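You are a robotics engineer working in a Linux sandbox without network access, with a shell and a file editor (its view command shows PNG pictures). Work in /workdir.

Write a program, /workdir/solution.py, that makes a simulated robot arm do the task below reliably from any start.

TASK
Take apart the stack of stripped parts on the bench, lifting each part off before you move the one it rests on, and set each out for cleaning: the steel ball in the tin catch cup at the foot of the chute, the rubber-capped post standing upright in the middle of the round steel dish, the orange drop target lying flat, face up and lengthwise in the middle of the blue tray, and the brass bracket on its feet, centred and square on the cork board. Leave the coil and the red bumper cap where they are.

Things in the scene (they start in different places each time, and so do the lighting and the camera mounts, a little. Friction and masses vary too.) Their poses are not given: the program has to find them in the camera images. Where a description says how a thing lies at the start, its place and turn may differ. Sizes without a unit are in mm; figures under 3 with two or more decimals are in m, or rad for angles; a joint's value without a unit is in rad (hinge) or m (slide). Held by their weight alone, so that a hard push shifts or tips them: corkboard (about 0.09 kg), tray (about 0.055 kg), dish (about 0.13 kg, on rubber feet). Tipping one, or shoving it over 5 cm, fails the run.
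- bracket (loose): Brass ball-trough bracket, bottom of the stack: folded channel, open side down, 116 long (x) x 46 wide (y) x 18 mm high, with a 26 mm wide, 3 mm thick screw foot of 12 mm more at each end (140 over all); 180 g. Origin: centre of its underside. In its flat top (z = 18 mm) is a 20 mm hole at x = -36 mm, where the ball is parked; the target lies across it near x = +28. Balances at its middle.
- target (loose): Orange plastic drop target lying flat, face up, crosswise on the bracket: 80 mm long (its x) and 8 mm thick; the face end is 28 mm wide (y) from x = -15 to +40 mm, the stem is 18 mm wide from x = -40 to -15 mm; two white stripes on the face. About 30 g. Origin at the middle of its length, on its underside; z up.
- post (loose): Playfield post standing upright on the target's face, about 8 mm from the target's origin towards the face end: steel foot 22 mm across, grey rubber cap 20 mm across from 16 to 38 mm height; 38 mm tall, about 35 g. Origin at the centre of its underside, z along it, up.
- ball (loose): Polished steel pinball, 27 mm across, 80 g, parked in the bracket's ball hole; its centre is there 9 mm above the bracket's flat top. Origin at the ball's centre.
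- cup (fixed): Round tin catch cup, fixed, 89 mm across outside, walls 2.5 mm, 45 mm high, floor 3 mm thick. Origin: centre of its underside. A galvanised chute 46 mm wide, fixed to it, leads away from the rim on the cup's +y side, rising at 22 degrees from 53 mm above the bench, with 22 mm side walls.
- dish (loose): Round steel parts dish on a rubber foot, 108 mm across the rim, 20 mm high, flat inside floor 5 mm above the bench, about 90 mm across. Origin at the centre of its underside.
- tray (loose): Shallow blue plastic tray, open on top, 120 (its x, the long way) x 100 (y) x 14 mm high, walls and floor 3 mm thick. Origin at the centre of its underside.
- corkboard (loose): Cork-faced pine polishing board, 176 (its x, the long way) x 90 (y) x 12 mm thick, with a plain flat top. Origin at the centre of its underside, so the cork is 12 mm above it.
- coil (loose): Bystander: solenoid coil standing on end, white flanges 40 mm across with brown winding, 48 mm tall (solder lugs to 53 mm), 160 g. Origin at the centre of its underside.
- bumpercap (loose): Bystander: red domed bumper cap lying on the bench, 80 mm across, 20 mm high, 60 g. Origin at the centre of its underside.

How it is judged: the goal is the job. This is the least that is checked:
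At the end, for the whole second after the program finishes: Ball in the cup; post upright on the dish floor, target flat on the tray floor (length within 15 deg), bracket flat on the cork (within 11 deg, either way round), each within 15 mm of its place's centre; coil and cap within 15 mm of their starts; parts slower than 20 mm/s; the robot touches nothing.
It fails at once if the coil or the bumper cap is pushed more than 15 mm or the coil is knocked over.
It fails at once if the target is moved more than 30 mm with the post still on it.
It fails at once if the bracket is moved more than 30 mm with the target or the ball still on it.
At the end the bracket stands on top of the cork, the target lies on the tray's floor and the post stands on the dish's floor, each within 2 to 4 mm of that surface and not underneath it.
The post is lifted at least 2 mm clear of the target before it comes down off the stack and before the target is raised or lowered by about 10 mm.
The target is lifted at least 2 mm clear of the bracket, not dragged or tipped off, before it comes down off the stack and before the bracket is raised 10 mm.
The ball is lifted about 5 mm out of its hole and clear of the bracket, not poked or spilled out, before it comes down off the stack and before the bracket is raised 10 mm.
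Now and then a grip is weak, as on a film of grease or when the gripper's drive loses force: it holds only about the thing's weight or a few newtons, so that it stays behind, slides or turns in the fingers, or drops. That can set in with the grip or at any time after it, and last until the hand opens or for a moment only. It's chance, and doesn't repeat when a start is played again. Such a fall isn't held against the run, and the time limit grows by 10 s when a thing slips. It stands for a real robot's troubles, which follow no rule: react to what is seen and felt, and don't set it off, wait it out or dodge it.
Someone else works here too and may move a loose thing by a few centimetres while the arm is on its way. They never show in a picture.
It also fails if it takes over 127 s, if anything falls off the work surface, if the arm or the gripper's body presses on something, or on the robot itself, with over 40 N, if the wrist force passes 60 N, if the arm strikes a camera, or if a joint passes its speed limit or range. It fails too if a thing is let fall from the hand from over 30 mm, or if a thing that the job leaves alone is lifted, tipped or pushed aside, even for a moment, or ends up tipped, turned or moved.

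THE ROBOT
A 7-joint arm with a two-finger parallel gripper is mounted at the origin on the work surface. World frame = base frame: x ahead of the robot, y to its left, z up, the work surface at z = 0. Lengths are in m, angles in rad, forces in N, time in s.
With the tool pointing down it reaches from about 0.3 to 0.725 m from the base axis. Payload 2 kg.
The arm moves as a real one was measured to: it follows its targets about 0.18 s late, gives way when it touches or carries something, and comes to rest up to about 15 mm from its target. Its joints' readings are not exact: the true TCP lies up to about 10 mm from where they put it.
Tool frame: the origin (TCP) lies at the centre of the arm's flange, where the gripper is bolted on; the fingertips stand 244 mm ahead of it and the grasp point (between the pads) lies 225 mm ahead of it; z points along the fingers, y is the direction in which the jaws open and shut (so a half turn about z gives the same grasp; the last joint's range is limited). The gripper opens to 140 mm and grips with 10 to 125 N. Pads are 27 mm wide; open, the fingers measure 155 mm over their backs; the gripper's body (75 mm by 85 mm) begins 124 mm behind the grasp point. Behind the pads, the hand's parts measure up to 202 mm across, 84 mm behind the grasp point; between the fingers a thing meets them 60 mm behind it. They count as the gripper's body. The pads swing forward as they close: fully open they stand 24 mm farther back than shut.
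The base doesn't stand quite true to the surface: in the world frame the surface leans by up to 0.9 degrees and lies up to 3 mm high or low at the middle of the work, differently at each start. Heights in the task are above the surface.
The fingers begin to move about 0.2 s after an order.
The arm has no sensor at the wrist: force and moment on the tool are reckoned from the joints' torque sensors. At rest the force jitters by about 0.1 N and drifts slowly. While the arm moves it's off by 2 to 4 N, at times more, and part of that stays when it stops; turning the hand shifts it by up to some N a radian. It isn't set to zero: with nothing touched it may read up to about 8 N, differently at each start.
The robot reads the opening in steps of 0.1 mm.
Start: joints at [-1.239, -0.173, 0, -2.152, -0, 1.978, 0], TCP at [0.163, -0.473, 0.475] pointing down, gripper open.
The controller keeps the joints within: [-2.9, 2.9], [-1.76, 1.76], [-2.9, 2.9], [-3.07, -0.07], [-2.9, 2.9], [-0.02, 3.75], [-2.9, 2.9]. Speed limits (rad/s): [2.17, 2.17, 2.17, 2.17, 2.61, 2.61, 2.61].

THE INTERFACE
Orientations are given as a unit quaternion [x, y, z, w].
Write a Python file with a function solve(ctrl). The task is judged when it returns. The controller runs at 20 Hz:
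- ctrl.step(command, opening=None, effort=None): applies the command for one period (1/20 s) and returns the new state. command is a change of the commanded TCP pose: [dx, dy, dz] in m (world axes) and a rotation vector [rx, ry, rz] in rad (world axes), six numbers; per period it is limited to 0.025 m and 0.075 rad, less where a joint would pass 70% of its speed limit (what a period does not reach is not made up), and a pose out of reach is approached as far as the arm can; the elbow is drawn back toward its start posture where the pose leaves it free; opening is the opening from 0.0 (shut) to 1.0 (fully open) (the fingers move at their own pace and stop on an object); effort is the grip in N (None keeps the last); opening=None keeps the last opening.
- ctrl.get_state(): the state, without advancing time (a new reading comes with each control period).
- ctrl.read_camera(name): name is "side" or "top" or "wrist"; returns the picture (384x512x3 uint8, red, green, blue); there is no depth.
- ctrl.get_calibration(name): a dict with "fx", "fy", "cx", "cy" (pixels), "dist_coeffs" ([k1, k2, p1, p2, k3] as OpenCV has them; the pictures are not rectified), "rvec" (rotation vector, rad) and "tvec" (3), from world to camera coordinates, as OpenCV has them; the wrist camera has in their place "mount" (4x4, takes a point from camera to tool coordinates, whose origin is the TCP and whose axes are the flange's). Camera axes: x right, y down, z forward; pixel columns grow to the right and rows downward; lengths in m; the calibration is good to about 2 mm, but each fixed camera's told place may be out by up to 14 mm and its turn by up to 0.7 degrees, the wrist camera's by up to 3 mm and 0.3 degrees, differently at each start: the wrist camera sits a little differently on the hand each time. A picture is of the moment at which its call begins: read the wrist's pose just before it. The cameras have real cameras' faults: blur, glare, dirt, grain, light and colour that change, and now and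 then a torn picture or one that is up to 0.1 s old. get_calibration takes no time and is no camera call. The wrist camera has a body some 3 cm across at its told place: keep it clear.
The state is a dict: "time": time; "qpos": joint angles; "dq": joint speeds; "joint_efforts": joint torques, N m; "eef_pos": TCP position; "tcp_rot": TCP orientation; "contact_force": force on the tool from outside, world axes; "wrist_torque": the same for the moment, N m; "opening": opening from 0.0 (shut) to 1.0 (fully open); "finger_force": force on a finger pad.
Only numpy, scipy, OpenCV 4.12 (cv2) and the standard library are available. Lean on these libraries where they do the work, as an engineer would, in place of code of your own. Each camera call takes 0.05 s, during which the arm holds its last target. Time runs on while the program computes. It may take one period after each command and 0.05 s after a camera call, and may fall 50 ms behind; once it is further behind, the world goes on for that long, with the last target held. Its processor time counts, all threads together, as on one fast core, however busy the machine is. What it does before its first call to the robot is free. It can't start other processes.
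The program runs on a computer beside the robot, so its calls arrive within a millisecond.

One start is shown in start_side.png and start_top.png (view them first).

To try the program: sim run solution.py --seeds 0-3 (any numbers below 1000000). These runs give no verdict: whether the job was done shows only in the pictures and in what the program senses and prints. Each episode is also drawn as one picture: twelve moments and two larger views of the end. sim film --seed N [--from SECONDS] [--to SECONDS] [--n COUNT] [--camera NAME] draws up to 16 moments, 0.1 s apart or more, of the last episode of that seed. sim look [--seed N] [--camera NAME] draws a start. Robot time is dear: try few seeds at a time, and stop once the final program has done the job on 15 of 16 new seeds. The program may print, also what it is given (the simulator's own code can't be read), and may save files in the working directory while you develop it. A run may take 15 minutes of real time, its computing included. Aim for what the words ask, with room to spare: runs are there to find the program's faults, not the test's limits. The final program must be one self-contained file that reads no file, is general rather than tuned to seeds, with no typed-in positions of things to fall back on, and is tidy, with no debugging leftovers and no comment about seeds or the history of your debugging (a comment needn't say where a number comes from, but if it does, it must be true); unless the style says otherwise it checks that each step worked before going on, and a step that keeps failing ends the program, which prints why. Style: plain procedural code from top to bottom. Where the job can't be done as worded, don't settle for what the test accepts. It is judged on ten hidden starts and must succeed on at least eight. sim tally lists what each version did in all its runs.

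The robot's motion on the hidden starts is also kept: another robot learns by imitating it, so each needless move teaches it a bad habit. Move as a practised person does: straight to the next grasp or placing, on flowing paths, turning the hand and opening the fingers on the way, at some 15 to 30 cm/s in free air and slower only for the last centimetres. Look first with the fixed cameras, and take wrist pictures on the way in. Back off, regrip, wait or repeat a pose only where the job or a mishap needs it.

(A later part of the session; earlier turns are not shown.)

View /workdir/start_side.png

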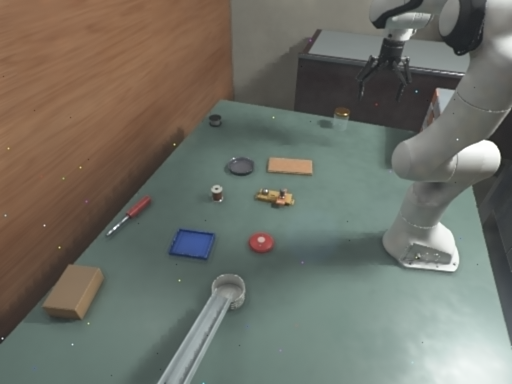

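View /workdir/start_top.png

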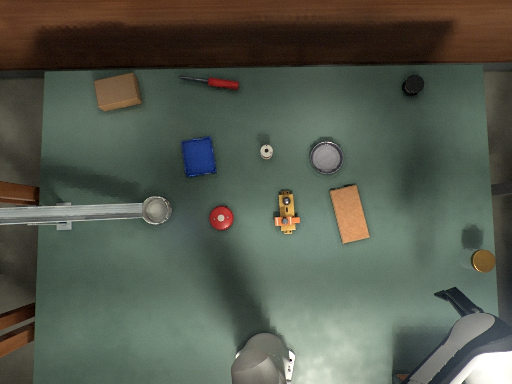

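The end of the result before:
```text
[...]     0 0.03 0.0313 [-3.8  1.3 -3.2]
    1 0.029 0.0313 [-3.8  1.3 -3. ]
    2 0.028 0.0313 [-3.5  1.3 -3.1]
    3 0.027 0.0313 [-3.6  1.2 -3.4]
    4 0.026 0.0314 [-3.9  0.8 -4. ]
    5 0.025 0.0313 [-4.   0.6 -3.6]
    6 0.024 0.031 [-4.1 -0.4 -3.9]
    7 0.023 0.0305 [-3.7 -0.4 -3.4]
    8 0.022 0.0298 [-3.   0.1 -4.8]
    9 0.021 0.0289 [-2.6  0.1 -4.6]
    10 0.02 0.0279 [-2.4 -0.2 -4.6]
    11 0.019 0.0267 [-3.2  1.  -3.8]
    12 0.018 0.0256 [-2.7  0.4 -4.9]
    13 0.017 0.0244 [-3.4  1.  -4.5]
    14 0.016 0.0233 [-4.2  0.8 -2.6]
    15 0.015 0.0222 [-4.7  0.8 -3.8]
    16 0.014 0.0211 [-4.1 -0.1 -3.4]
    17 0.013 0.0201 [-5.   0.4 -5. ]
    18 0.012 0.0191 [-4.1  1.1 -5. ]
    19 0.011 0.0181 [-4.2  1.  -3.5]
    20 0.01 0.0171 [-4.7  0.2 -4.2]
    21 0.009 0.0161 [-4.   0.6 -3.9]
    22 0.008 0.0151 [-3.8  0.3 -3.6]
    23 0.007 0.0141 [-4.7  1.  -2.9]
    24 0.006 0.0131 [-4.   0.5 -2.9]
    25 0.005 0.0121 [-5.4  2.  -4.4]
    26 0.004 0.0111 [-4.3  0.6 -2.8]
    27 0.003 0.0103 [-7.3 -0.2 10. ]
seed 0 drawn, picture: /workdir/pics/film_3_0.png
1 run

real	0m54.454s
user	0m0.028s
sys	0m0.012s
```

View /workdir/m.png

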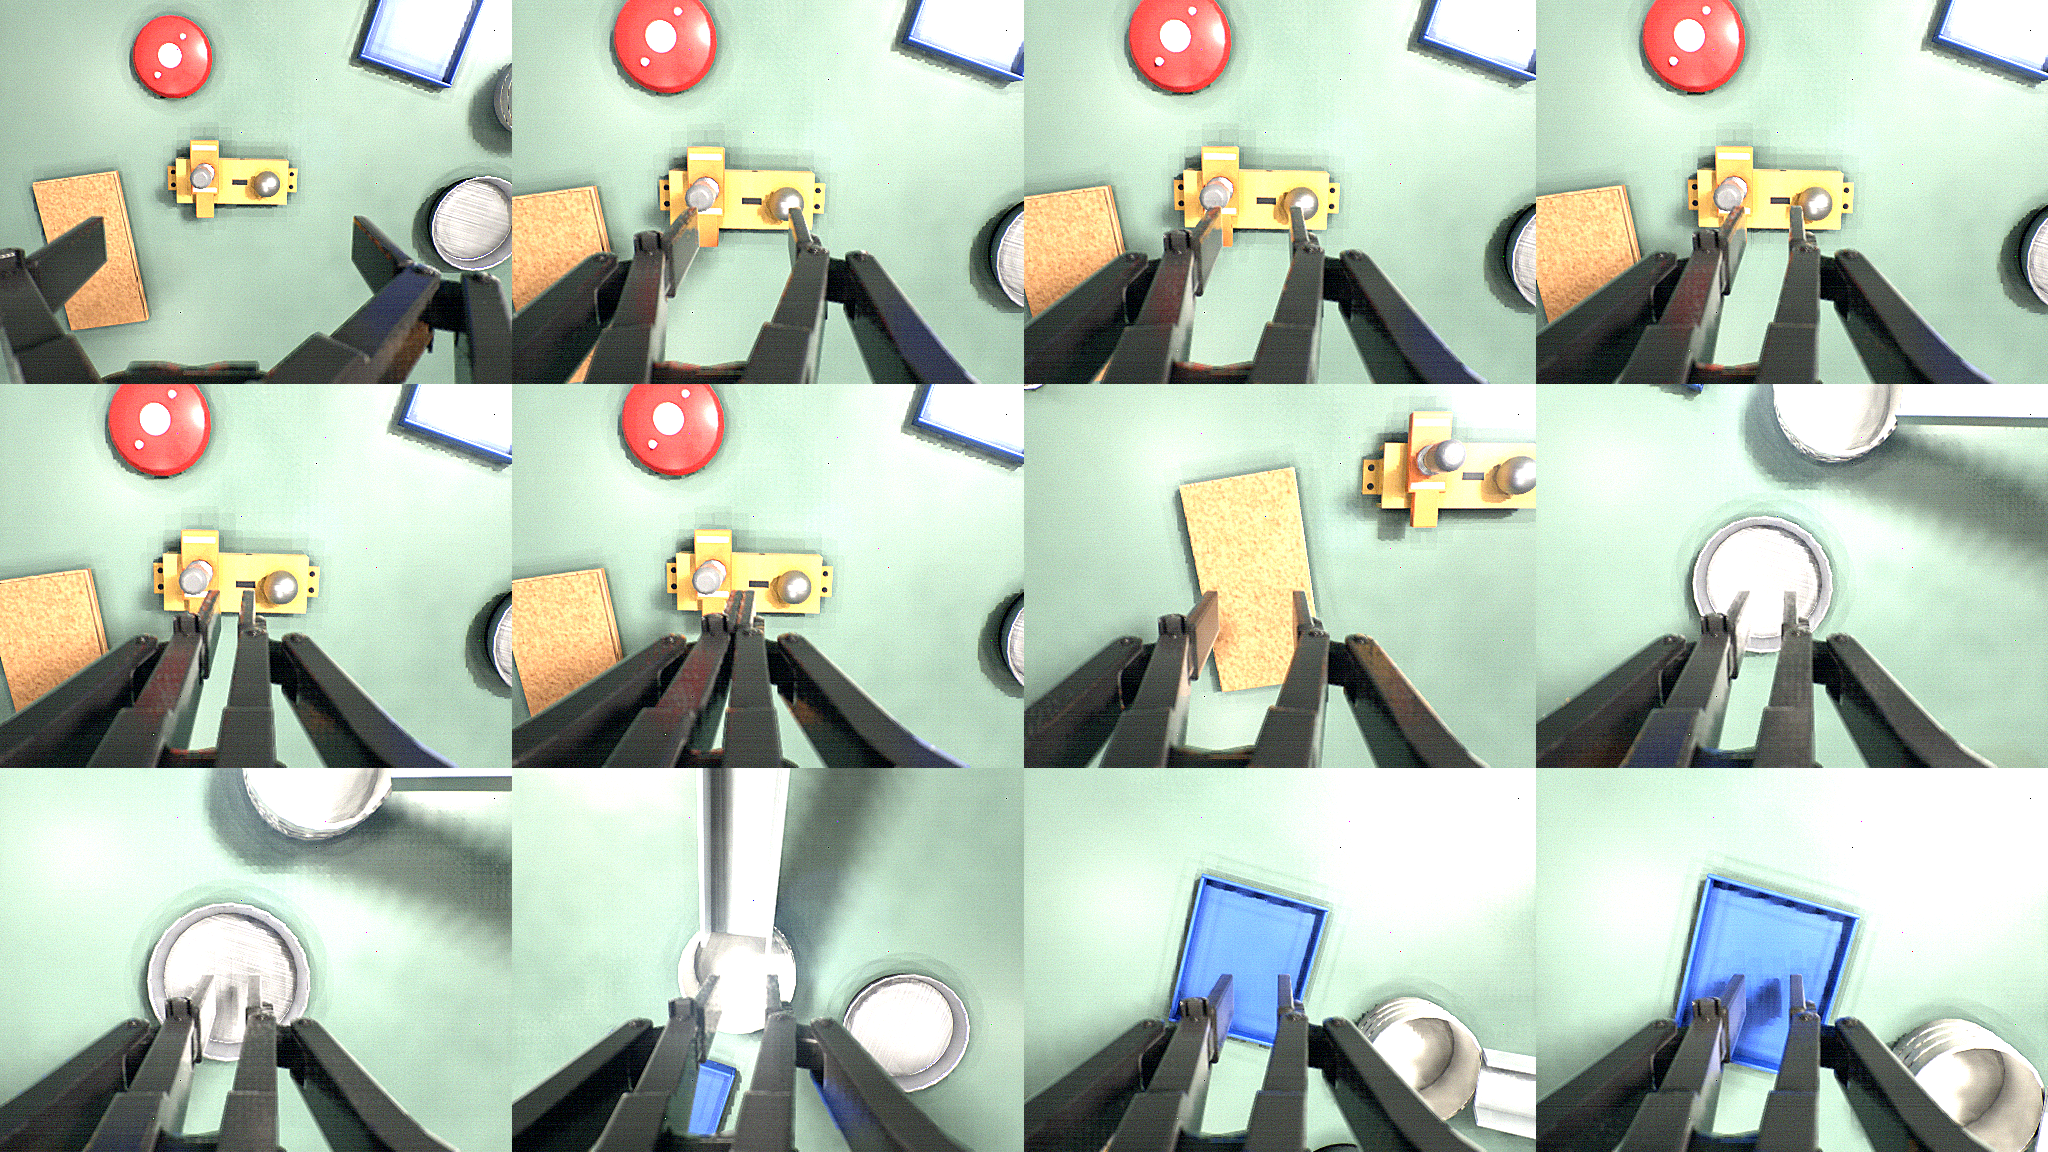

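```bash
cd /workdir; cat > an1.py <<'E'
import cv2,numpy as np,pickle
from scipy.spatial.transform import Rotation as Rot
np.set_printoptions(precision=1,suppress=True,linewidth=200)
d=pickle.load(open('d/p1.pkl','rb'))
A=[0,0,0,.0825,-.0825,0,.088];D=[.333,0,.316,0,.384,0,.107];AL=np.array([0,-1,1,1,-1,1,1])*np.pi/2
def fk(q):
    T=np.eye(4);ax=[];o=[]
    for a,dd,al,t in zip(A,D,AL,q):
        ca,sa,c,s=np.cos(al),np.sin(al),np.cos(t),np.sin(t)
        T=T@np.array([[c,-s,0,a],[s*ca,c*ca,-sa,-sa*dd],[s*sa,c*sa,ca,ca*dd],[0,0,0,1]]);ax.append(T[:3,2]);o.append(T[:3,3])
    ax=np.array(ax);o=np.array(o)
    return T,np.vstack([np.cross(ax,T[:3,3]-o).T,ax.T])
L=d['log']
for i in (0,100,300):
    s=L[i][2];T,J=fk(s['qpos']);print((T[:3,3]-s['eef_pos'])*1e3,np.degrees((Rot.from_matrix(T[:3,:3]).inv()*Rot.from_quat(s['tcp_rot'])).as_rotvec()))
for i in list(range(60,112))+list(range(130,260)):
    P,Q,s=L[i];T,J=fk(s['qpos'])
    e=np.r_[P-s['eef_pos'],(Rot.from_quat(Q)*Rot.from_quat(s['tcp_rot']).inv()).as_rotvec()]
    k=[0,1,3,4,5,6];eq=np.linalg.solve(J[:,k],e)
    print(i,'e',e[:3]*1e3,'eq',eq*1e3,'dq',np.round(s['dq']*1e3).astype(int),'F',s['contact_force'],round(s['opening'],3))
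im=[cv2.resize(d['pics'][i][2][120:270,130:340,::-1],None,fx=4.5,fy=4.5,interpolation=cv2.INTER_CUBIC) for i in (0,1,4,5)]
cv2.imwrite('m.png',np.vstack([np.hstack(im[:2]),np.hstack(im[2:])]))
E
python3 an1.py
```

View /workdir/m.png

```text
[ 0. -0. -0.] [ 0. -0. -0.]
[-0.  0. -0.] [0. 0. 0.]
[-0. -0. -0.] [-0. -0. -0.]
60 e [10.3  0.9  0.4] eq [  7.5  34.7  43.9 -29.8 -21.2  20.6] dq [172 144 -96 144 -39  -1   0] F [-1.5  0.7 -5.7] 1.0
61 e [ 8.4 -0.4  0.8] eq [  4.4  28.3  37.8 -27.6 -21.4  20.1] dq [ 158  105 -114  108  -21    1    1] F [-3.5  0.6 -4.8] 1.0
62 e [ 7.  -1.1  1.1] eq [  2.7  23.7  33.3 -26.1 -21.5  19.5] dq [ 143   71 -127   75   -8   -2    1] F [-4.1 -0.9 -5.7] 1.0
63 e [ 6.1 -1.2  1.2] eq [  2.1  20.6  30.3 -25.  -21.5  18.9] dq [ 133   41 -134   49    1   -4    0] F [-4.3 -0.4 -4.8] 1.0
64 e [ 5.5 -0.9  1.3] eq [  2.3  18.7  28.3 -24.2 -21.2  18.3] dq [ 125   22 -136   33   -2   -8    1] F [-3.9 -0.4 -3.7] 1.0
65 e [ 5.2 -0.6  1.3] eq [  2.8  17.7  27.  -23.3 -20.8  17.7] dq [ 122    9 -135   21    0   -8    2] F [-4.6  0.3 -4.5] 1.0
66 e [ 5.  -0.3  1.1] eq [  3.2  17.2  26.2 -22.5 -20.4  17.1] dq [ 120    0 -133   12    1   -8    0] F [-4.7 -0.1 -4.1] 1.0
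67 e [4.9 0.1 1. ] eq [  3.6  17.   25.6 -21.7 -19.9  16.5] dq [ 121   -2 -129   10    1   -8    0] F [-5.3  0.1 -4.1] 1.0
68 e [4.8 0.2 0.9] eq [  3.7  16.8  25.  -20.9 -19.6  16. ] dq [ 121    0 -127    7    0   -5    0] F [-5.5  0.2 -4.2] 1.0
69 e [4.8 0.3 0.8] eq [  3.8  16.6  24.7 -20.2 -19.3  15.4] dq [ 123    0 -123    7    0   -2    1] F [-5.8  1.1 -4. ] 1.0
70 e [4.7 0.2 0.8] eq [  3.6  16.3  24.4 -19.4 -19.2  14.9] dq [ 119    0 -121    4    0   -3    0] F [-5.9  1.3 -4.2] 1.0
71 e [4.6 0.2 0.8] eq [  3.4  16.1  24.2 -18.7 -19.1  14.4] dq [ 119    0 -117    2   -2   -1   -2] F [-5.9  1.  -4.7] 1.0
72 e [4.6 0.1 0.2] eq [  3.   16.4  23.  -17.6 -17.6  13.6] dq [ 95   0 -94   1   1   0  -2] F [-5.6  1.  -5. ] 1.0
73 e [ 4.6  0.  -1.6] eq [  2.9  17.9  20.1 -17.7 -13.1  13.7] dq [ 85   1 -83  -1  -1   0   0] F [-5.5  1.1 -5.5] 1.0
74 e [ 4.5 -0.1 -4.4] eq [  2.9  20.5  15.6 -18.2  -6.   13.9] dq [ 91   1 -92   1  -1  -1   0] F [-5.4  0.5 -4.9] 1.0
75 e [ 4.5 -0.  -8.1] eq [  3.   23.5   9.6 -19.    3.4  14.4] dq [ 95  12 -97   0  -1  -2   2] F [-5.6  0.  -4.1] 1.0
76 e [  4.4  -0.  -12.2] eq [  3.1  26.7   2.5 -19.9  14.6  15. ] dq [ 101   30 -100    1   -1    1    1] F [-4.7  0.2 -4.6] 0.929
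77 e [  4.2   0.  -16.3] eq [  3.2  29.3  -5.6 -21.1  27.5  15.7] dq [ 104   58 -102    0    1   -1   -1] F [-5.3  0.5 -4. ] 0.841
78 e [  3.9   0.1 -20.2] eq [  3.2  31.2 -14.4 -22.4  41.5  16.5] dq [ 104   87 -104    0    0   11    0] F [-5.1  1.6 -3.6] 0.751
79 e [  3.2   0.1 -23.7] eq [  3.1  32.  -23.4 -23.8  54.5  17.4] dq [ 106  126 -103    1    1   68    1] F [-4.6  1.5 -4.6] 0.662
80 e [  2.2   0.2 -26.6] eq [  3.1  31.6 -32.  -25.4  65.   18.3] dq [ 105  154 -105  -18   -1  141   -2] F [-4.2 -0.2 -3.9] 0.573
81 e [  1.1   0.3 -28.6] eq [  3.1  30.6 -38.9 -27.2  72.2  19.4] dq [ 106  173 -106  -56   -3  202    0] F [-4.2  2.3 -3.3] 0.484
82 e [  0.    0.5 -29.7] eq [  3.1  29.4 -43.5 -28.6  76.6  20.6] dq [ 102  186 -105  -87  -17  251   -2] F [-4.   0.8 -2.9] 0.407
83 e [ -0.8   0.7 -29.7] eq [  3.1  27.9 -45.9 -29.7  78.4  21.9] dq [ 103  195 -106 -113  -25  284    1] F [-2.3  0.2 -3.1] 0.4
84 e [ -1.5   0.9 -28.9] eq [  3.1  26.1 -46.4 -30.3  78.4  23.3] dq [  99  199 -106 -131  -33  304    0] F [-3.   0.3 -6. ] 0.4
85 e [ -2.    1.  -27.5] eq [  3.1  24.1 -45.5 -30.7  76.6  24.6] dq [  99  200 -103 -134  -33  312    0] F [-4.3 -1.2 -5.9] 0.4
86 e [ -2.4   1.2 -25.5] eq [  3.1  21.8 -43.6 -30.8  73.4  25.8] dq [  99  195 -103 -136  -33  307    0] F [-4.2 -0.  -5. ] 0.4
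87 e [ -2.7   1.2 -23.1] eq [  3.   19.  -41.  -30.7  69.1  26.9] dq [  96  185 -101 -128  -31  296    0] F [-3.6 -0.6 -4.9] 0.4
88 e [ -2.9   1.3 -20.2] eq [  3.   15.8 -37.9 -30.3  63.6  27.7] dq [  95  174  -98 -118  -27  277    0] F [-4.1 -0.8 -4.4] 0.4
89 e [ -3.    1.3 -17.1] eq [  2.9  12.  -34.5 -29.7  57.2  28.2] dq [  95  159  -98 -102  -23  249    2] F [-4.1  0.6 -5. ] 0.4
90 e [ -3.1   1.3 -13.5] eq [  2.8   7.5 -30.9 -28.8  49.8  28.4] dq [ 92 138 -94 -87 -17 215   1] F [-4.3  0.4 -4.3] 0.4
91 e [-3.2  1.3 -9.7] eq [  2.7   2.3 -27.2 -27.5  41.5  28.1] dq [ 88 114 -91 -70 -11 177   1] F [-4.3 -0.3 -5.5] 0.4
92 e [-3.2  1.3 -6.1] eq [  2.6  -2.7 -24.1 -26.3  33.8  27.6] dq [ 85  86 -88 -48  -3 133  -1] F [-4.   0.9 -3.6] 0.4
93 e [-3.3  1.2 -3.5] eq [  2.5  -6.4 -22.  -25.3  28.4  27. ] dq [ 82  59 -81 -29   0  87  -1] F [-3.8 -0.5 -5.7] 0.4
94 e [-3.3  1.2 -2. ] eq [  2.4  -8.7 -20.9 -24.3  25.2  26.4] dq [ 80  29 -79 -13  -1  45   2] F [-4.7  0.5 -5.4] 0.4
95 e [-3.4  1.1 -1.4] eq [  2.3  -9.6 -20.5 -23.3  23.7  25.7] dq [ 76   3 -78  -3  -1  17   0] F [-4.1 -0.2 -5. ] 0.4
96 e [-3.4  1.  -1.4] eq [  2.1  -9.8 -20.5 -22.4  23.1  25.1] dq [ 74   1 -69   0  -2  18   1] F [-4.3  0.4 -4.4] 0.4
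97 e [-3.5  1.  -1.3] eq [  1.9  -9.9 -20.5 -21.5  22.5  24.4] dq [ 71   1 -71   3   2   6  -1] F [-4.3  0.7 -5.3] 0.4
98 e [-3.6  0.9 -1.3] eq [  1.8 -10.1 -20.5 -20.6  22.   23.8] dq [ 71   0 -69   0  -2   7   0] F [-4.9  0.4 -5.4] 0.4
99 e [-3.6  0.8 -1.3] eq [  1.6 -10.2 -20.5 -19.7  21.8  23.2] dq [ 67  -1 -67  -2  -1   8   1] F [-4.4  0.3 -4.5] 0.4
100 e [-3.6  0.8 -1.2] eq [  1.5 -10.3 -20.5 -18.8  21.6  22.6] dq [ 68   0 -69   3   0   2   0] F [-4.8  0.1 -4.5] 0.4
101 e [-3.6  0.8 -1.1] eq [  1.4 -10.4 -20.6 -17.9  21.4  22. ] dq [ 67  -1 -66   0  -1   1   0] F [-5.  -0.1 -4.5] 0.4
102 e [-3.6  0.7 -1.1] eq [  1.4 -10.5 -20.5 -17.   21.3  21.5] dq [ 64   0 -66  -1  -1   5   2] F [-5.4 -0.4 -4. ] 0.4
103 e [-3.7  0.8 -1. ] eq [  1.4 -10.7 -20.5 -16.2  21.2  20.9] dq [ 63   0 -64   3   0   4   0] F [-5.1 -0.8 -4.1] 0.4
104 e [-2.7  0.8 -0.9] eq [  1.5  -8.1 -16.7 -15.2  19.9  20.2] dq [ 52  -2 -53   0   0   2   0] F [-4.6  0.5 -4.3] 0.4
105 e [-1.7  0.7 -0.8] eq [  1.6  -5.5 -12.8 -15.1  18.6  20.1] dq [ 45  -1 -46   0  -2   3   0] F [-4.5  0.4 -4.5] 0.4
106 e [-1.7  0.7 -0.8] eq [  1.5  -5.5 -12.8 -14.5  18.4  19.7] dq [ 48  -2 -51   1   1   4  -3] F [-4.6 -0.1 -4. ] 0.4
107 e [-1.7  0.7 -0.8] eq [  1.5  -5.6 -12.8 -13.8  18.2  19.3] dq [ 54   1 -52  -1   1   3   1] F [-4.4 -0.  -4.7] 0.4
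108 e [-1.8  0.7 -0.8] eq [  1.5  -5.7 -12.8 -13.1  18.   18.8] dq [ 54   1 -55   2  -1   4   0] F [-4.1  0.1 -4.3] 0.329
109 e [-1.8  0.7 -0.7] eq [  1.5  -5.8 -12.8 -12.4  17.8  18.3] dq [ 53   0 -53   0   1   2   1] F [-4.7  0.1 -4.5] 0.301
110 e [-1.8  0.7 -0.7] eq [  1.4  -5.9 -12.9 -11.7  17.7  17.8] dq [ 54  -1 -53   0   0   3   1] F [-4.8  0.2 -4.6] 0.3
111 e [-1.8  0.7 -0.6] eq [  1.4  -6.  -12.8 -10.9  17.6  17.3] dq [ 51  -1 -54   0   0   1   0] F [-4.4 -0.3 -5.1] 0.3
130 e [ 1.9  0.6 -0.1] eq [ 1.1  3.7  2.5 -0.7 10.9 10.3] dq [ 36   1 -38   1  -2   1   0] F [-3.9  1.8 -4.5] 0.1
131 e [ 1.9  0.6 -0.1] eq [ 1.1  3.7  2.6 -0.2 10.8 10. ] dq [ 37  -2 -35   1  -1   3  -1] F [-4.7  1.7 -4.7] 0.1
132 e [ 1.9  0.6 -0.1] eq [ 1.1  3.7  2.6  0.3 10.8  9.6] dq [ 35   1 -36   0   1   1   0] F [-4.4  1.7 -5.2] 0.1
133 e [ 1.9  0.6 -0. ] eq [ 1.   3.6  2.5  0.8 10.7  9.3] dq [ 34  -1 -36   0   2   1   0] F [-4.7  1.8 -4.2] 0.1
134 e [ 2.9  0.6 -0. ] eq [1.1 6.3 6.4 1.4 9.5 8.8] dq [ 28  -1 -30  -1   0   1  -2] F [-5.   1.9 -4.8] 0.1
135 e [ 3.9  0.6 -0. ] eq [ 1.2  9.  10.2  1.4  8.3  8.8] dq [ 25   0 -27   2   1   0   2] F [-4.9  1.3 -4.8] 0.1
136 e [3.9 0.6 0. ] eq [ 1.1  8.9 10.3  1.8  8.2  8.6] dq [ 26   0 -30  -1   0   4   2] F [-5.1  1.9 -4.7] 0.1
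137 e [3.9 0.6 0. ] eq [ 1.1  8.9 10.2  2.2  8.   8.3] dq [ 28   0 -30   2   0   3   0] F [-5.2  1.6 -4.4] 0.1
138 e [3.8 0.6 0. ] eq [ 1.1  8.9 10.3  2.6  7.8  8. ] dq [ 29  -1 -31  -2   0   3   2] F [-4.5  2.4 -4.6] 0.029
139 e [3.8 0.6 0. ] eq [ 1.1  8.8 10.3  3.1  7.7  7.7] dq [ 29   0 -30   0   0   4   1] F [-4.2  1.8 -5.2] 0.001
140 e [3.8 0.6 0. ] eq [ 1.   8.8 10.3  3.5  7.7  7.4] dq [ 29   0 -31   0   1   1   0] F [-4.   1.4 -5. ] 0.0
141 e [3.8 0.6 0. ] eq [ 1.   8.8 10.3  3.9  7.6  7.1] dq [ 28  -1 -30   1   0   0   0] F [-4.1  1.3 -4.9] 0.0
142 e [3.8 0.6 0. ] eq [ 1.   8.8 10.2  4.4  7.6  6.8] dq [ 30  -1 -29   2   1   1   0] F [-4.   0.9 -4.9] 0.0
143 e [3.8 0.6 0.1] eq [ 1.   8.7 10.2  4.8  7.6  6.5] dq [ 29  -2 -28  -1  -2   0   1] F [-3.7  0.4 -5.4] 0.0
144 e [ 4.2 -0.2  0. ] eq [-0.4  9.8 11.7  5.4  7.2  4.8] dq [ 24   0 -24   1   0   1   1] F [-3.3  1.3 -4.9] 0.0
145 e [ 5.3 -2.3 -0.1] eq [-4.  13.1 16.   5.3  6.2  1.1] dq [ 19  -1 -22   1   1   2   1] F [-2.9  1.4 -5.1] 0.0
146 e [ 7.1 -5.7 -0.3] eq [-9.6 18.3 22.7  5.1  4.6 -4.8] dq [ 17   0 -29   0   0  -1   0] F [-2.9  1.5 -5.1] 0.0
147 e [ 9.3 -9.7 -0.8] eq [-16.3  25.4  31.6   4.8   2.6 -12.5] dq [  8  -1 -41  11  -1   1   0] F [-3.2  2.1 -5.5] 0.0
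148 e [ 12.  -14.1  -1.4] eq [-23.6  33.9  41.8   4.6   0.1 -22.1] dq [  1  13 -61  33   2  -1   1] F [-3.4  1.6 -5.2] 0.071
149 e [ 14.6 -18.5  -2.3] eq [-30.8  43.   52.6   4.8  -2.9 -33.5] dq [  1  36 -93  71  -1   2  -1] F [-4.6  1.3 -4.6] 0.16
150 e [ 17.2 -22.8  -3.2] eq [-37.7  52.   63.4   5.5  -6.3 -46.4] dq [  -3   68 -125  112    0    0   -1] F [-3.5  1.3 -4.1] 0.249
151 e [ 19.4 -26.8  -4.1] eq [-44.1  60.5  73.7   7.  -10.3 -59.2] dq [  -3  105 -153  157    0   -1  -65] F [-4.1  2.1 -4.5] 0.324
152 e [ 21.3 -30.3  -4.8] eq [-49.4  68.3  83.6   9.  -14.8 -69.6] dq [ -31  149 -156  202    2    0 -128] F [-5.9  1.7 -3.6] 0.33
153 e [ 22.9 -33.2  -5.4] eq [-53.6  75.1  92.9  11.1 -20.  -77.8] dq [ -71  186 -148  245   -1   -1 -178] F [-5.1  2.2 -3.7] 0.33
154 e [ 24.2 -35.3  -5.8] eq [-56.3  80.9 101.7  13.4 -25.8 -83.7] dq [-110  223 -140  287    0    0 -223] F [-3.9  2.1 -4.6] 0.33
155 e [ 25.1 -36.6  -5.9] eq [-57.5  85.7 109.8  15.8 -32.1 -87.8] dq [-141  258 -134  329    0  -15 -250] F [-3.7  1.8 -4.9] 0.33
156 e [ 25.8 -37.1  -5.8] eq [-57.2  89.4 116.9  18.3 -37.5 -90.3] dq [-164  287 -128  373    1  -49 -273] F [-4.1  0.6 -4.6] 0.33
157 e [ 26.2 -37.   -5.7] eq [-56.   92.1 122.7  20.7 -41.8 -91.3] dq [-178  310 -121  409   -1  -80 -285] F [-4.6  1.1 -3.5] 0.33
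158 e [ 26.4 -36.3  -5.4] eq [-53.8  93.9 127.2  23.1 -45.  -91.2] dq [-187  329 -113  440    1 -106 -289] F [-4.8  0.3 -4.1] 0.33
159 e [ 26.3 -35.2  -5.2] eq [-51.   94.6 130.2  25.4 -47.4 -90.1] dq [-193  340 -101  462   -1 -121 -288] F [-4.2  1.3 -4.9] 0.33
160 e [ 25.9 -33.6  -4.9] eq [-47.7  94.3 131.6  27.6 -49.  -88.3] dq [-192  348  -91  482    0 -136 -280] F [-3.8  0.1 -5.9] 0.33
161 e [ 25.2 -31.7  -4.6] eq [-43.9  92.8 131.3  29.4 -50.  -85.6] dq [-186  351  -78  490   11 -143 -270] F [-4.8  1.4 -4.7] 0.33
162 e [ 24.2 -29.3  -4.3] eq [-39.9  90.2 129.1  30.4 -50.2 -82.1] dq [-177  346  -68  490   19 -150 -260] F [-3.5  1.6 -4.1] 0.33
163 e [ 22.9 -26.7  -4. ] eq [-35.6  86.1 124.8  30.9 -49.7 -77.8] dq [-168  336  -57  482   25 -152 -241] F [-3.3  1.9 -5. ] 0.33
164 e [ 21.3 -23.7  -3.6] eq [-30.9  80.6 118.1  30.9 -48.3 -72.9] dq [-155  322  -48  461   28 -150 -220] F [-4.8  1.1 -4.3] 0.33
165 e [ 19.4 -20.3  -3.1] eq [-25.9  73.5 109.1  30.6 -46.  -67.4] dq [-140  303  -38  437   27 -142 -194] F [-3.1 -1.4 -5.3] 0.33
166 e [ 17.1 -16.4  -2.6] eq [-20.4  64.8  97.3  30.2 -42.7 -61.3] dq [-122  275  -29  397   23 -131 -166] F [-4.  -0.  -3.8] 0.33
167 e [ 14.4 -12.1  -2. ] eq [-14.7  54.2  82.7  29.5 -38.3 -54.7] dq [-102  241  -18  348   18 -115 -136] F [-4.2  0.5 -3.8] 0.33
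168 e [11.8 -8.1 -1.4] eq [ -9.5  43.7  68.   28.9 -33.8 -48.6] dq [ -80  201   -8  286   14  -95 -101] F [-3.2  0.8 -5.6] 0.33
169 e [ 9.7 -5.3 -0.8] eq [ -6.   35.1  56.   28.2 -30.1 -44.2] dq [-53 155   0 220   9 -73 -67] F [-3.5  0.2 -4.9] 0.33
170 e [ 8.1 -3.6 -0.3] eq [ -4.1  28.6  47.1  27.7 -27.2 -41.5] dq [-25 112   0 156   6 -52 -37] F [-4.1  0.5 -4.2] 0.33
171 e [ 6.8 -3.   0.1] eq [ -3.5  24.   40.7  27.5 -25.1 -40.1] dq [  0  75   1 108   3 -39 -17] F [-4.3  0.  -5.2] 0.33
172 e [ 6.  -2.8  0.3] eq [ -3.5  21.   36.4  27.5 -23.4 -39.5] dq [  1  46   0  70   1 -31  -9] F [-5.3  0.  -4.4] 0.33
173 e [ 5.4 -2.6  0.3] eq [ -3.5  19.3  33.6  27.4 -22.1 -39.1] dq [  0  28   0  46   1 -23  -7] F [-5.1 -0.8 -4.1] 0.33
174 e [ 5.1 -2.6  0.1] eq [ -3.6  18.4  31.8  27.4 -21.  -38.8] dq [  0  11   0  28   0 -20  -3] F [-5.6 -0.6 -5.1] 0.33
175 e [ 4.9 -2.5 -0.1] eq [ -3.6  18.1  30.7  27.4 -20.1 -38.6] dq [  1   2   2  17   0 -13  -3] F [-5.6 -0.8 -5. ] 0.33
176 e [ 4.8 -2.5 -0.3] eq [ -3.6  18.1  29.9  27.3 -19.4 -38.5] dq [ -1   3  -2  15   0 -13  -3] F [-5.1  0.1 -4.6] 0.33
177 e [ 4.7 -2.5 -0.5] eq [ -3.6  18.1  29.4  27.3 -18.9 -38.4] dq [ 1  1  1  9  0 -9  1] F [-4.9 -0.5 -4.1] 0.33
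178 e [ 4.7 -2.5 -0.7] eq [ -3.6  18.1  29.   27.3 -18.5 -38.4] dq [-1 -1 -3  5  0 -7 -2] F [-5.1 -0.2 -3.8] 0.33
179 e [ 4.6 -2.4 -0.8] eq [ -3.6  18.1  28.8  27.3 -18.3 -38.3] dq [ 1  0  3  5 -2 -2  1] F [-4.8 -0.2 -3.6] 0.33
180 e [ 4.5 -1.7 -0.8] eq [ -2.5  17.4  27.5  27.3 -17.8 -37.2] dq [ 1  0 -1  0  1 -2 -1] F [-4.5  0.1 -4.1] 0.33
181 e [ 4.4  0.6 -0.8] eq [  0.8  15.3  24.2  27.2 -16.6 -33.9] dq [ 0 -1 -2 -1  0  0  0] F [-4.8  0.1 -4.2] 0.33
182 e [ 4.2  4.4 -0.8] eq [  6.1  12.   18.9  27.1 -14.7 -28.4] dq [-1  0  4  0  0 -3 -1] F [-4.5  0.  -4.5] 0.33
183 e [ 3.7  9.1 -0.8] eq [ 12.9   7.5  11.7  26.7 -12.2 -20.9] dq [ 2  1 16 -2  0 -1  1] F [-5.  -0.5 -4.3] 0.33
184 e [ 3.1 14.6 -0.8] eq [ 20.6   1.8   2.8  25.9  -9.1 -11.3] dq [16  0 29  1  0 -1  2] F [-5.  -1.5 -4.3] 0.259
185 e [ 2.1 20.2 -0.8] eq [28.5 -4.7 -7.7 24.8 -5.4  0.2] dq [44 -1 35  1  1  2  3] F [-5.2 -2.6 -4.2] 0.171
186 e [ 0.8 25.7 -0.8] eq [ 36.1 -11.9 -19.2  23.3  -1.3  13.4] dq [79  0 45 -1  9  2  4] F [-3.8 -1.8 -5.5] 0.151
187 e [-0.8 30.9 -0.8] eq [ 43.2 -19.7 -31.6  21.4   3.2  28.3] dq [115   0  52   0  11   0  10] F [-4.8 -2.4 -4.9] 0.15
188 e [-2.9 35.4 -0.8] eq [ 49.4 -27.7 -44.4  19.2   7.9  43. ] dq [152  -2  62  -3   6   1  82] F [-3.  -1.1 -3.7] 0.15
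189 e [-5.1 39.4 -0.7] eq [ 54.7 -35.7 -57.   17.4  12.6  54.8] dq [188   0  72  -9   1   2 168] F [-3.6 -1.3 -3.7] 0.15
190 e [-7.4 42.7 -0.3] eq [ 59.2 -43.6 -68.6  15.4  17.4  64.2] dq [221   1  80 -31  -1   0 236] F [-3.8 -1.  -3.4] 0.15
191 e [-9.5 45.3  0.5] eq [ 62.9 -50.6 -78.3  13.4  21.9  71.9] dq [252 -14  87 -57   1  -2 291] F [-3.7 -2.  -4.8] 0.15
192 e [-11.3  47.4   1.4] eq [ 66.  -56.3 -85.4  11.5  26.1  78.2] dq [280 -35  92 -89   2  -1 335] F [-4.4 -1.2 -5.6] 0.15
193 e [-12.8  49.    2.2] eq [ 68.7 -60.1 -90.    9.5  29.8  83.5] dq [ 303  -57   97 -114   -1    1  373] F [-3.8  0.6 -4. ] 0.15
194 e [-13.8  50.2   2.8] eq [ 70.9 -62.  -92.    7.5  33.   88.1] dq [ 322  -74  102 -132    1   -1  407] F [-3.  -0.8 -2.6] 0.15
195 e [-14.5  51.    3.1] eq [ 72.9 -62.1 -91.8   5.4  35.6  92.1] dq [ 337  -89  106 -139    1   -1  428] F [-3.1 -0.7 -3.6] 0.15
196 e [-15.   51.6   3.2] eq [ 74.6 -60.6 -89.8   3.2  37.3  95.6] dq [ 351  -95  110 -140    1    8  451] F [-5.1 -1.2 -6.5] 0.15
197 e [-15.2  52.    3. ] eq [ 76.  -57.7 -85.9   0.9  37.8  98.7] dq [ 363  -95  111 -136    0   18  469] F [-4.1 -1.3 -4.8] 0.15
198 e [-15.2  52.3   2.6] eq [ 77.2 -53.8 -80.6  -1.6  37.3 101.3] dq [ 372  -91  113 -126    0   22  484] F [-3.3 -0.7 -3.7] 0.15
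199 e [-15.1  52.3   2.2] eq [ 78.1 -49.1 -74.2  -4.2  36.  103.6] dq [ 380  -81  112 -109   -1   24  495] F [-4.4 -1.4 -4.2] 0.15
200 e [-14.7  52.1   1.9] eq [ 78.7 -43.8 -66.9  -6.9  34.2 105.5] dq [389 -66 114 -85   1  18 503] F [-2.7  0.1 -3.7] 0.15
201 e [-14.3  51.8   1.5] eq [ 78.9 -38.3 -59.   -9.7  32.  106.9] dq [394 -44 109 -57  -1  12 510] F [-4.   1.  -4.8] 0.15
202 e [-13.7  51.2   1.3] eq [ 78.7 -32.6 -50.7 -12.6  29.6 107.8] dq [399 -22 107 -29   1   3 511] F [-4.6 -0.7 -4.1] 0.15
203 e [-13.1  50.4   1.1] eq [ 78.1 -27.  -42.2 -15.5  26.9 108.3] dq [399   1 102   2   0   1 509] F [-4.3  0.4 -3.7] 0.15
204 e [-12.2  49.5   1. ] eq [ 77.1 -20.9 -32.9 -18.4  23.5 108.2] dq [400  -2  97   2  -2  -1 505] F [-3.8 -1.  -4.2] 0.15
205 e [-11.   48.4   0.9] eq [ 75.8 -13.9 -22.1 -21.4  19.7 107.8] dq [399  -2  91   1   0  -1 500] F [-3.8  0.1 -4. ] 0.15
206 e [-9.3 47.1  0.8] eq [ 74.   -6.2 -10.1 -23.9  15.3 106.7] dq [395   0  88   2 -19   3 495] F [-3.8  0.1 -2.8] 0.15
207 e [-7.4 45.8  0.7] eq [ 71.8   2.2   2.9 -25.6  10.5 104.9] dq [389   2  80   0 -29  -2 486] F [-4.8 -0.7 -4.5] 0.15
208 e [-5.1 44.2  0.6] eq [ 69.1  11.   16.6 -26.8   5.3 102.5] dq [381  -2  72   2 -36   1 474] F [-3.3  0.3 -4.7] 0.15
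209 e [-2.7 42.6  0.4] eq [ 66.1  20.1  30.5 -27.6  -0.   99.3] dq [373   0  62   6 -42  -1 458] F [-4.4  0.8 -4.8] 0.15
210 e [-0.2 40.9  0.1] eq [ 62.8  29.1  43.8 -28.1  -5.4  95.6] dq [360  10  55  36 -42  -1 438] F [-3.5  0.4 -6. ] 0.15
211 e [ 1.9 38.8 -0.6] eq [ 58.9  37.1  55.  -28.5 -10.8  91.4] dq [348  34  44  79 -37   1 414] F [-2.9  0.1 -5. ] 0.15
212 e [ 3.6 36.4 -1.4] eq [ 54.5  43.4  63.7 -28.8 -16.1  86.8] dq [332  64  33 120 -34  -1 386] F [-4.8  0.7 -5.6] 0.15
213 e [ 4.8 33.7 -2. ] eq [ 49.9  47.9  69.7 -29.  -21.1  81.6] dq [314  91  24 156 -32  -2 357] F [-4.   0.3 -4.5] 0.15
214 e [ 5.7 30.7 -2.5] eq [ 44.8  50.3  73.3 -29.  -25.8  76.1] dq [293 112  18 180 -28  -5 324] F [-4.6 -0.8 -5. ] 0.15
215 e [ 6.4 27.4 -2.7] eq [ 39.4  50.8  74.5 -28.9 -29.2  70.1] dq [269 128   8 197 -25 -30 290] F [-4.3  0.4 -5.7] 0.15
216 e [ 6.8 23.8 -2.6] eq [ 33.7  49.7  73.4 -28.4 -30.8  63.7] dq [245 138  -1 202 -19 -49 254] F [-4.7  1.  -5.2] 0.15
217 e [ 7.2 19.8 -2.4] eq [ 27.6  47.   70.1 -27.9 -31.   57. ] dq [212 140  -1 202 -14 -56 219] F [-5.   0.7 -4.1] 0.15
218 e [ 7.4 15.5 -2. ] eq [ 21.1  43.   65.  -27.5 -30.2  50. ] dq [178 133  -1 190 -10 -58 182] F [-4.6  1.2 -4.2] 0.15
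219 e [ 7.5 10.8 -1.6] eq [ 14.1  37.8  58.  -27.1 -28.4  42.6] dq [140 121  -1 169  -4 -53 143] F [-5.3  2.2 -4.6] 0.15
220 e [ 7.5  6.5 -1.2] eq [  7.9  32.5  50.7 -26.9 -26.3  36.2] dq [104 101  -1 141  -2 -44 105] F [-3.9  0.7 -4.6] 0.15
221 e [ 7.4  3.5 -0.9] eq [  3.7  28.1  44.7 -26.8 -24.5  31.8] dq [ 63  79  -1 110  -1 -37  69] F [-3.9  0.5 -4.9] 0.15
222 e [ 7.1  1.8 -0.6] eq [  1.4  24.7  40.1 -26.7 -23.2  29.1] dq [ 29  59   0  82   1 -26  37] F [-4.6  0.8 -4.8] 0.15
223 e [ 6.6  1.1 -0.4] eq [  0.5  22.3  36.8 -26.6 -22.1  27.8] dq [  8  41  -8  56   0 -20  14] F [-3.9  1.4 -4.5] 0.15
224 e [ 6.   1.2 -0.3] eq [  0.9  20.7  34.4 -26.1 -21.2  27.4] dq [  1  25 -21  41  -2 -18   2] F [-4.6  0.8 -3.7] 0.15
225 e [ 5.5  1.7 -0.2] eq [  1.8  19.7  32.9 -25.4 -20.5  26.9] dq [  0  13 -29  26  -1 -13   0] F [-4.2  0.4 -3.8] 0.15
226 e [ 5.   2.4 -0.3] eq [  3.   19.1  31.7 -24.5 -19.9  26.3] dq [  5   8 -32  17  -1 -11   1] F [-3.5  0.2 -4.6] 0.15
227 e [ 4.5  3.1 -0.4] eq [  4.1  18.8  31.  -23.5 -19.4  25.8] dq [  9   2 -36  11   0  -8   0] F [-3.7 -0.5 -4.6] 0.15
228 e [ 4.2  3.6 -0.5] eq [  4.9  18.7  30.5 -22.4 -19.1  25.1] dq [ 16   0 -38   8  -1  -8  -1] F [-2.8  0.7 -4.9] 0.15
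229 e [ 4.   3.9 -0.6] eq [  5.3  18.6  30.1 -21.4 -18.8  24.6] dq [ 22   0 -35   4  -1  -4   1] F [-3.5 -0.1 -5.3] 0.15
230 e [ 3.9  4.  -0.6] eq [  5.5  18.5  29.8 -20.4 -18.6  23.9] dq [ 28   0 -32   5  -1  -3   2] F [-2.5  0.2 -5.3] 0.15
231 e [ 3.9  4.  -0.7] eq [  5.4  18.5  29.6 -19.4 -18.5  23.3] dq [ 33   1 -32   2  -2  -3   0] F [-2.3  0.6 -5.2] 0.15
232 e [ 3.9  3.7 -1.5] eq [  4.8  19.2  28.8 -17.6 -16.8  22.3] dq [ 30  -2 -28   1  -1   0   0] F [-3.2  0.2 -5.6] 0.15
233 e [ 4.   3.6 -3.6] eq [  4.4  21.7  26.9 -17.2 -12.5  22. ] dq [ 26   2 -24   0  -1  -2   0] F [-3.1  0.2 -5.3] 0.15
234 e [ 4.1  3.4 -6.7] eq [  4.1  25.4  24.2 -16.9  -5.9  21.8] dq [ 27   8 -28  -2   0  -1   0] F [-2.6  0.2 -5.1] 0.15
235 e [  4.1   3.4 -10.4] eq [  3.8  29.5  20.8 -16.7   2.3  21.6] dq [ 28  20 -30  -1  -1   1   1] F [-3.5  0.9 -4.7] 0.15
236 e [  4.1   3.4 -14. ] eq [  3.6  33.5  17.  -16.5  11.6  21.4] dq [ 29  40 -33   0  -1   1   2] F [-4.8  1.6 -3.5] 0.15
237 e [  4.1   3.4 -17.1] eq [  3.5  36.7  13.1 -16.2  21.4  21.3] dq [ 29  64 -35  -1  -1   0   0] F [-4.6  1.2 -4. ] 0.15
238 e [  4.2   3.4 -19.4] eq [  3.4  38.8   9.6 -15.9  30.9  21. ] dq [ 29  92 -35   2  -1  18   0] F [-4.9  1.  -2.3] 0.15
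239 e [  4.    3.4 -20.6] eq [  3.3  39.3   6.5 -15.5  37.6  20.8] dq [ 29 121 -36   1   0  69   2] F [-4.9  0.3 -5. ] 0.15
240 e [  3.6   3.3 -20.5] eq [  3.3  38.    4.1 -15.1  40.7  20.5] dq [ 28 145 -37   1  -1 113   0] F [-4.2  0.4 -4. ] 0.15
241 e [  3.1   3.2 -19.1] eq [  3.2  34.8   2.5 -14.5  40.3  20.2] dq [ 28 160 -35  -1   1 140   0] F [-2.6  0.6 -3.6] 0.15
242 e [  2.6   3.  -16.3] eq [  3.2  29.8   1.9 -13.8  36.9  19.8] dq [ 30 166 -35   0   1 148  -1] F [-3.7  0.7 -3.3] 0.15
243 e [  2.1   2.8 -12.2] eq [  3.2  23.    2.  -12.9  30.8  19.4] dq [ 27 156 -33  -1   1 139  -2] F [-3.5  0.6 -4.2] 0.15
244 e [ 1.7  2.7 -7.7] eq [  3.2  15.8   2.4 -11.9  24.   18.8] dq [ 25 136 -33   1   2 120   0] F [-3.2  0.6 -4.7] 0.15
245 e [ 1.4  2.5 -4. ] eq [  3.2   9.9   2.6 -10.9  18.6  18.2] dq [ 23 104 -29  -1  -1  91   1] F [-3.6  0.8 -4.7] 0.15
246 e [ 1.2  2.4 -1.3] eq [  3.1   5.6   2.7 -10.   14.9  17.7] dq [ 24  66 -25   1   0  57  -1] F [-4.3  1.4 -3.8] 0.15
247 e [1.1 2.4 0.2] eq [ 3.1  3.1  2.7 -9.1 12.6 17.3] dq [ 22  32 -25   0   0  32  -1] F [-2.4  1.5 -5.2] 0.15
248 e [1.1 2.4 0.8] eq [ 3.   2.1  2.7 -8.3 11.7 16.8] dq [ 21   6 -24   0   1  11  -1] F [-3.2  0.4 -4.3] 0.15
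249 e [1.1 2.3 0.8] eq [ 2.9  2.1  2.7 -7.6 11.4 16.4] dq [ 20   0 -19   0   2  12  -1] F [-3.4 -0.1 -3.5] 0.15
250 e [1.  2.2 0.7] eq [ 2.8  2.   2.7 -6.9 10.8 16. ] dq [ 19  -3 -21   0   1   4   1] F [-3.4 -0.7 -4.1] 0.15
251 e [1.  2.2 0.7] eq [ 2.7  2.   2.7 -6.3 10.5 15.6] dq [ 20   1 -20  -1  -1   9   0] F [-3.  -0.3 -3.6] 0.15
252 e [1.  2.2 0.8] eq [ 2.7  1.9  2.7 -5.5 10.4 15.2] dq [ 19  -1 -21  -2   0   1  -1] F [-3.  -0.5 -3.8] 0.15
253 e [1.  2.1 0.8] eq [ 2.6  1.9  2.7 -4.9 10.2 14.8] dq [ 20   1 -20  -2   0   3   0] F [-3.   0.1 -3.9] 0.15
254 e [1.  2.1 0.8] eq [ 2.5  1.9  2.7 -4.2 10.1 14.4] dq [ 18  -1 -20   2   0   0   1] F [-2.9 -0.1 -3.7] 0.15
255 e [1.  2.1 0.8] eq [ 2.5  1.9  2.7 -3.5 10.1 14. ] dq [ 18   1 -20  -1   1   2   1] F [-3.4 -0.1 -3.5] 0.15
256 e [1.  2.1 2. ] eq [ 2.4  0.2  3.3 -2.1  7.8 13.1] dq [ 14   0 -15   0   1  -1   0] F [-4.1 -1.2 -4.5] 0.15
257 e [1.  2.1 5.3] eq [ 2.4 -4.3  4.9 -1.1  1.7 12.6] dq [ 11   2 -14   0   1  -1  -1] F [-4.7 -0.8 -3.8] 0.15
258 e [ 1.   2.1 10.2] eq [  2.5 -11.1   7.3  -0.   -7.5  11.9] dq [ 10   0 -12   6   1  -1   0] F [-5.5 -0.5 -4. ] 0.15
259 e [ 0.8  2.  16.1] eq [  2.5 -19.5   9.8   1.3 -19.   11.2] dq [ 12  -6 -14  19  -1   0   1] F [-5.9  0.4 -4.4] 0.15
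```

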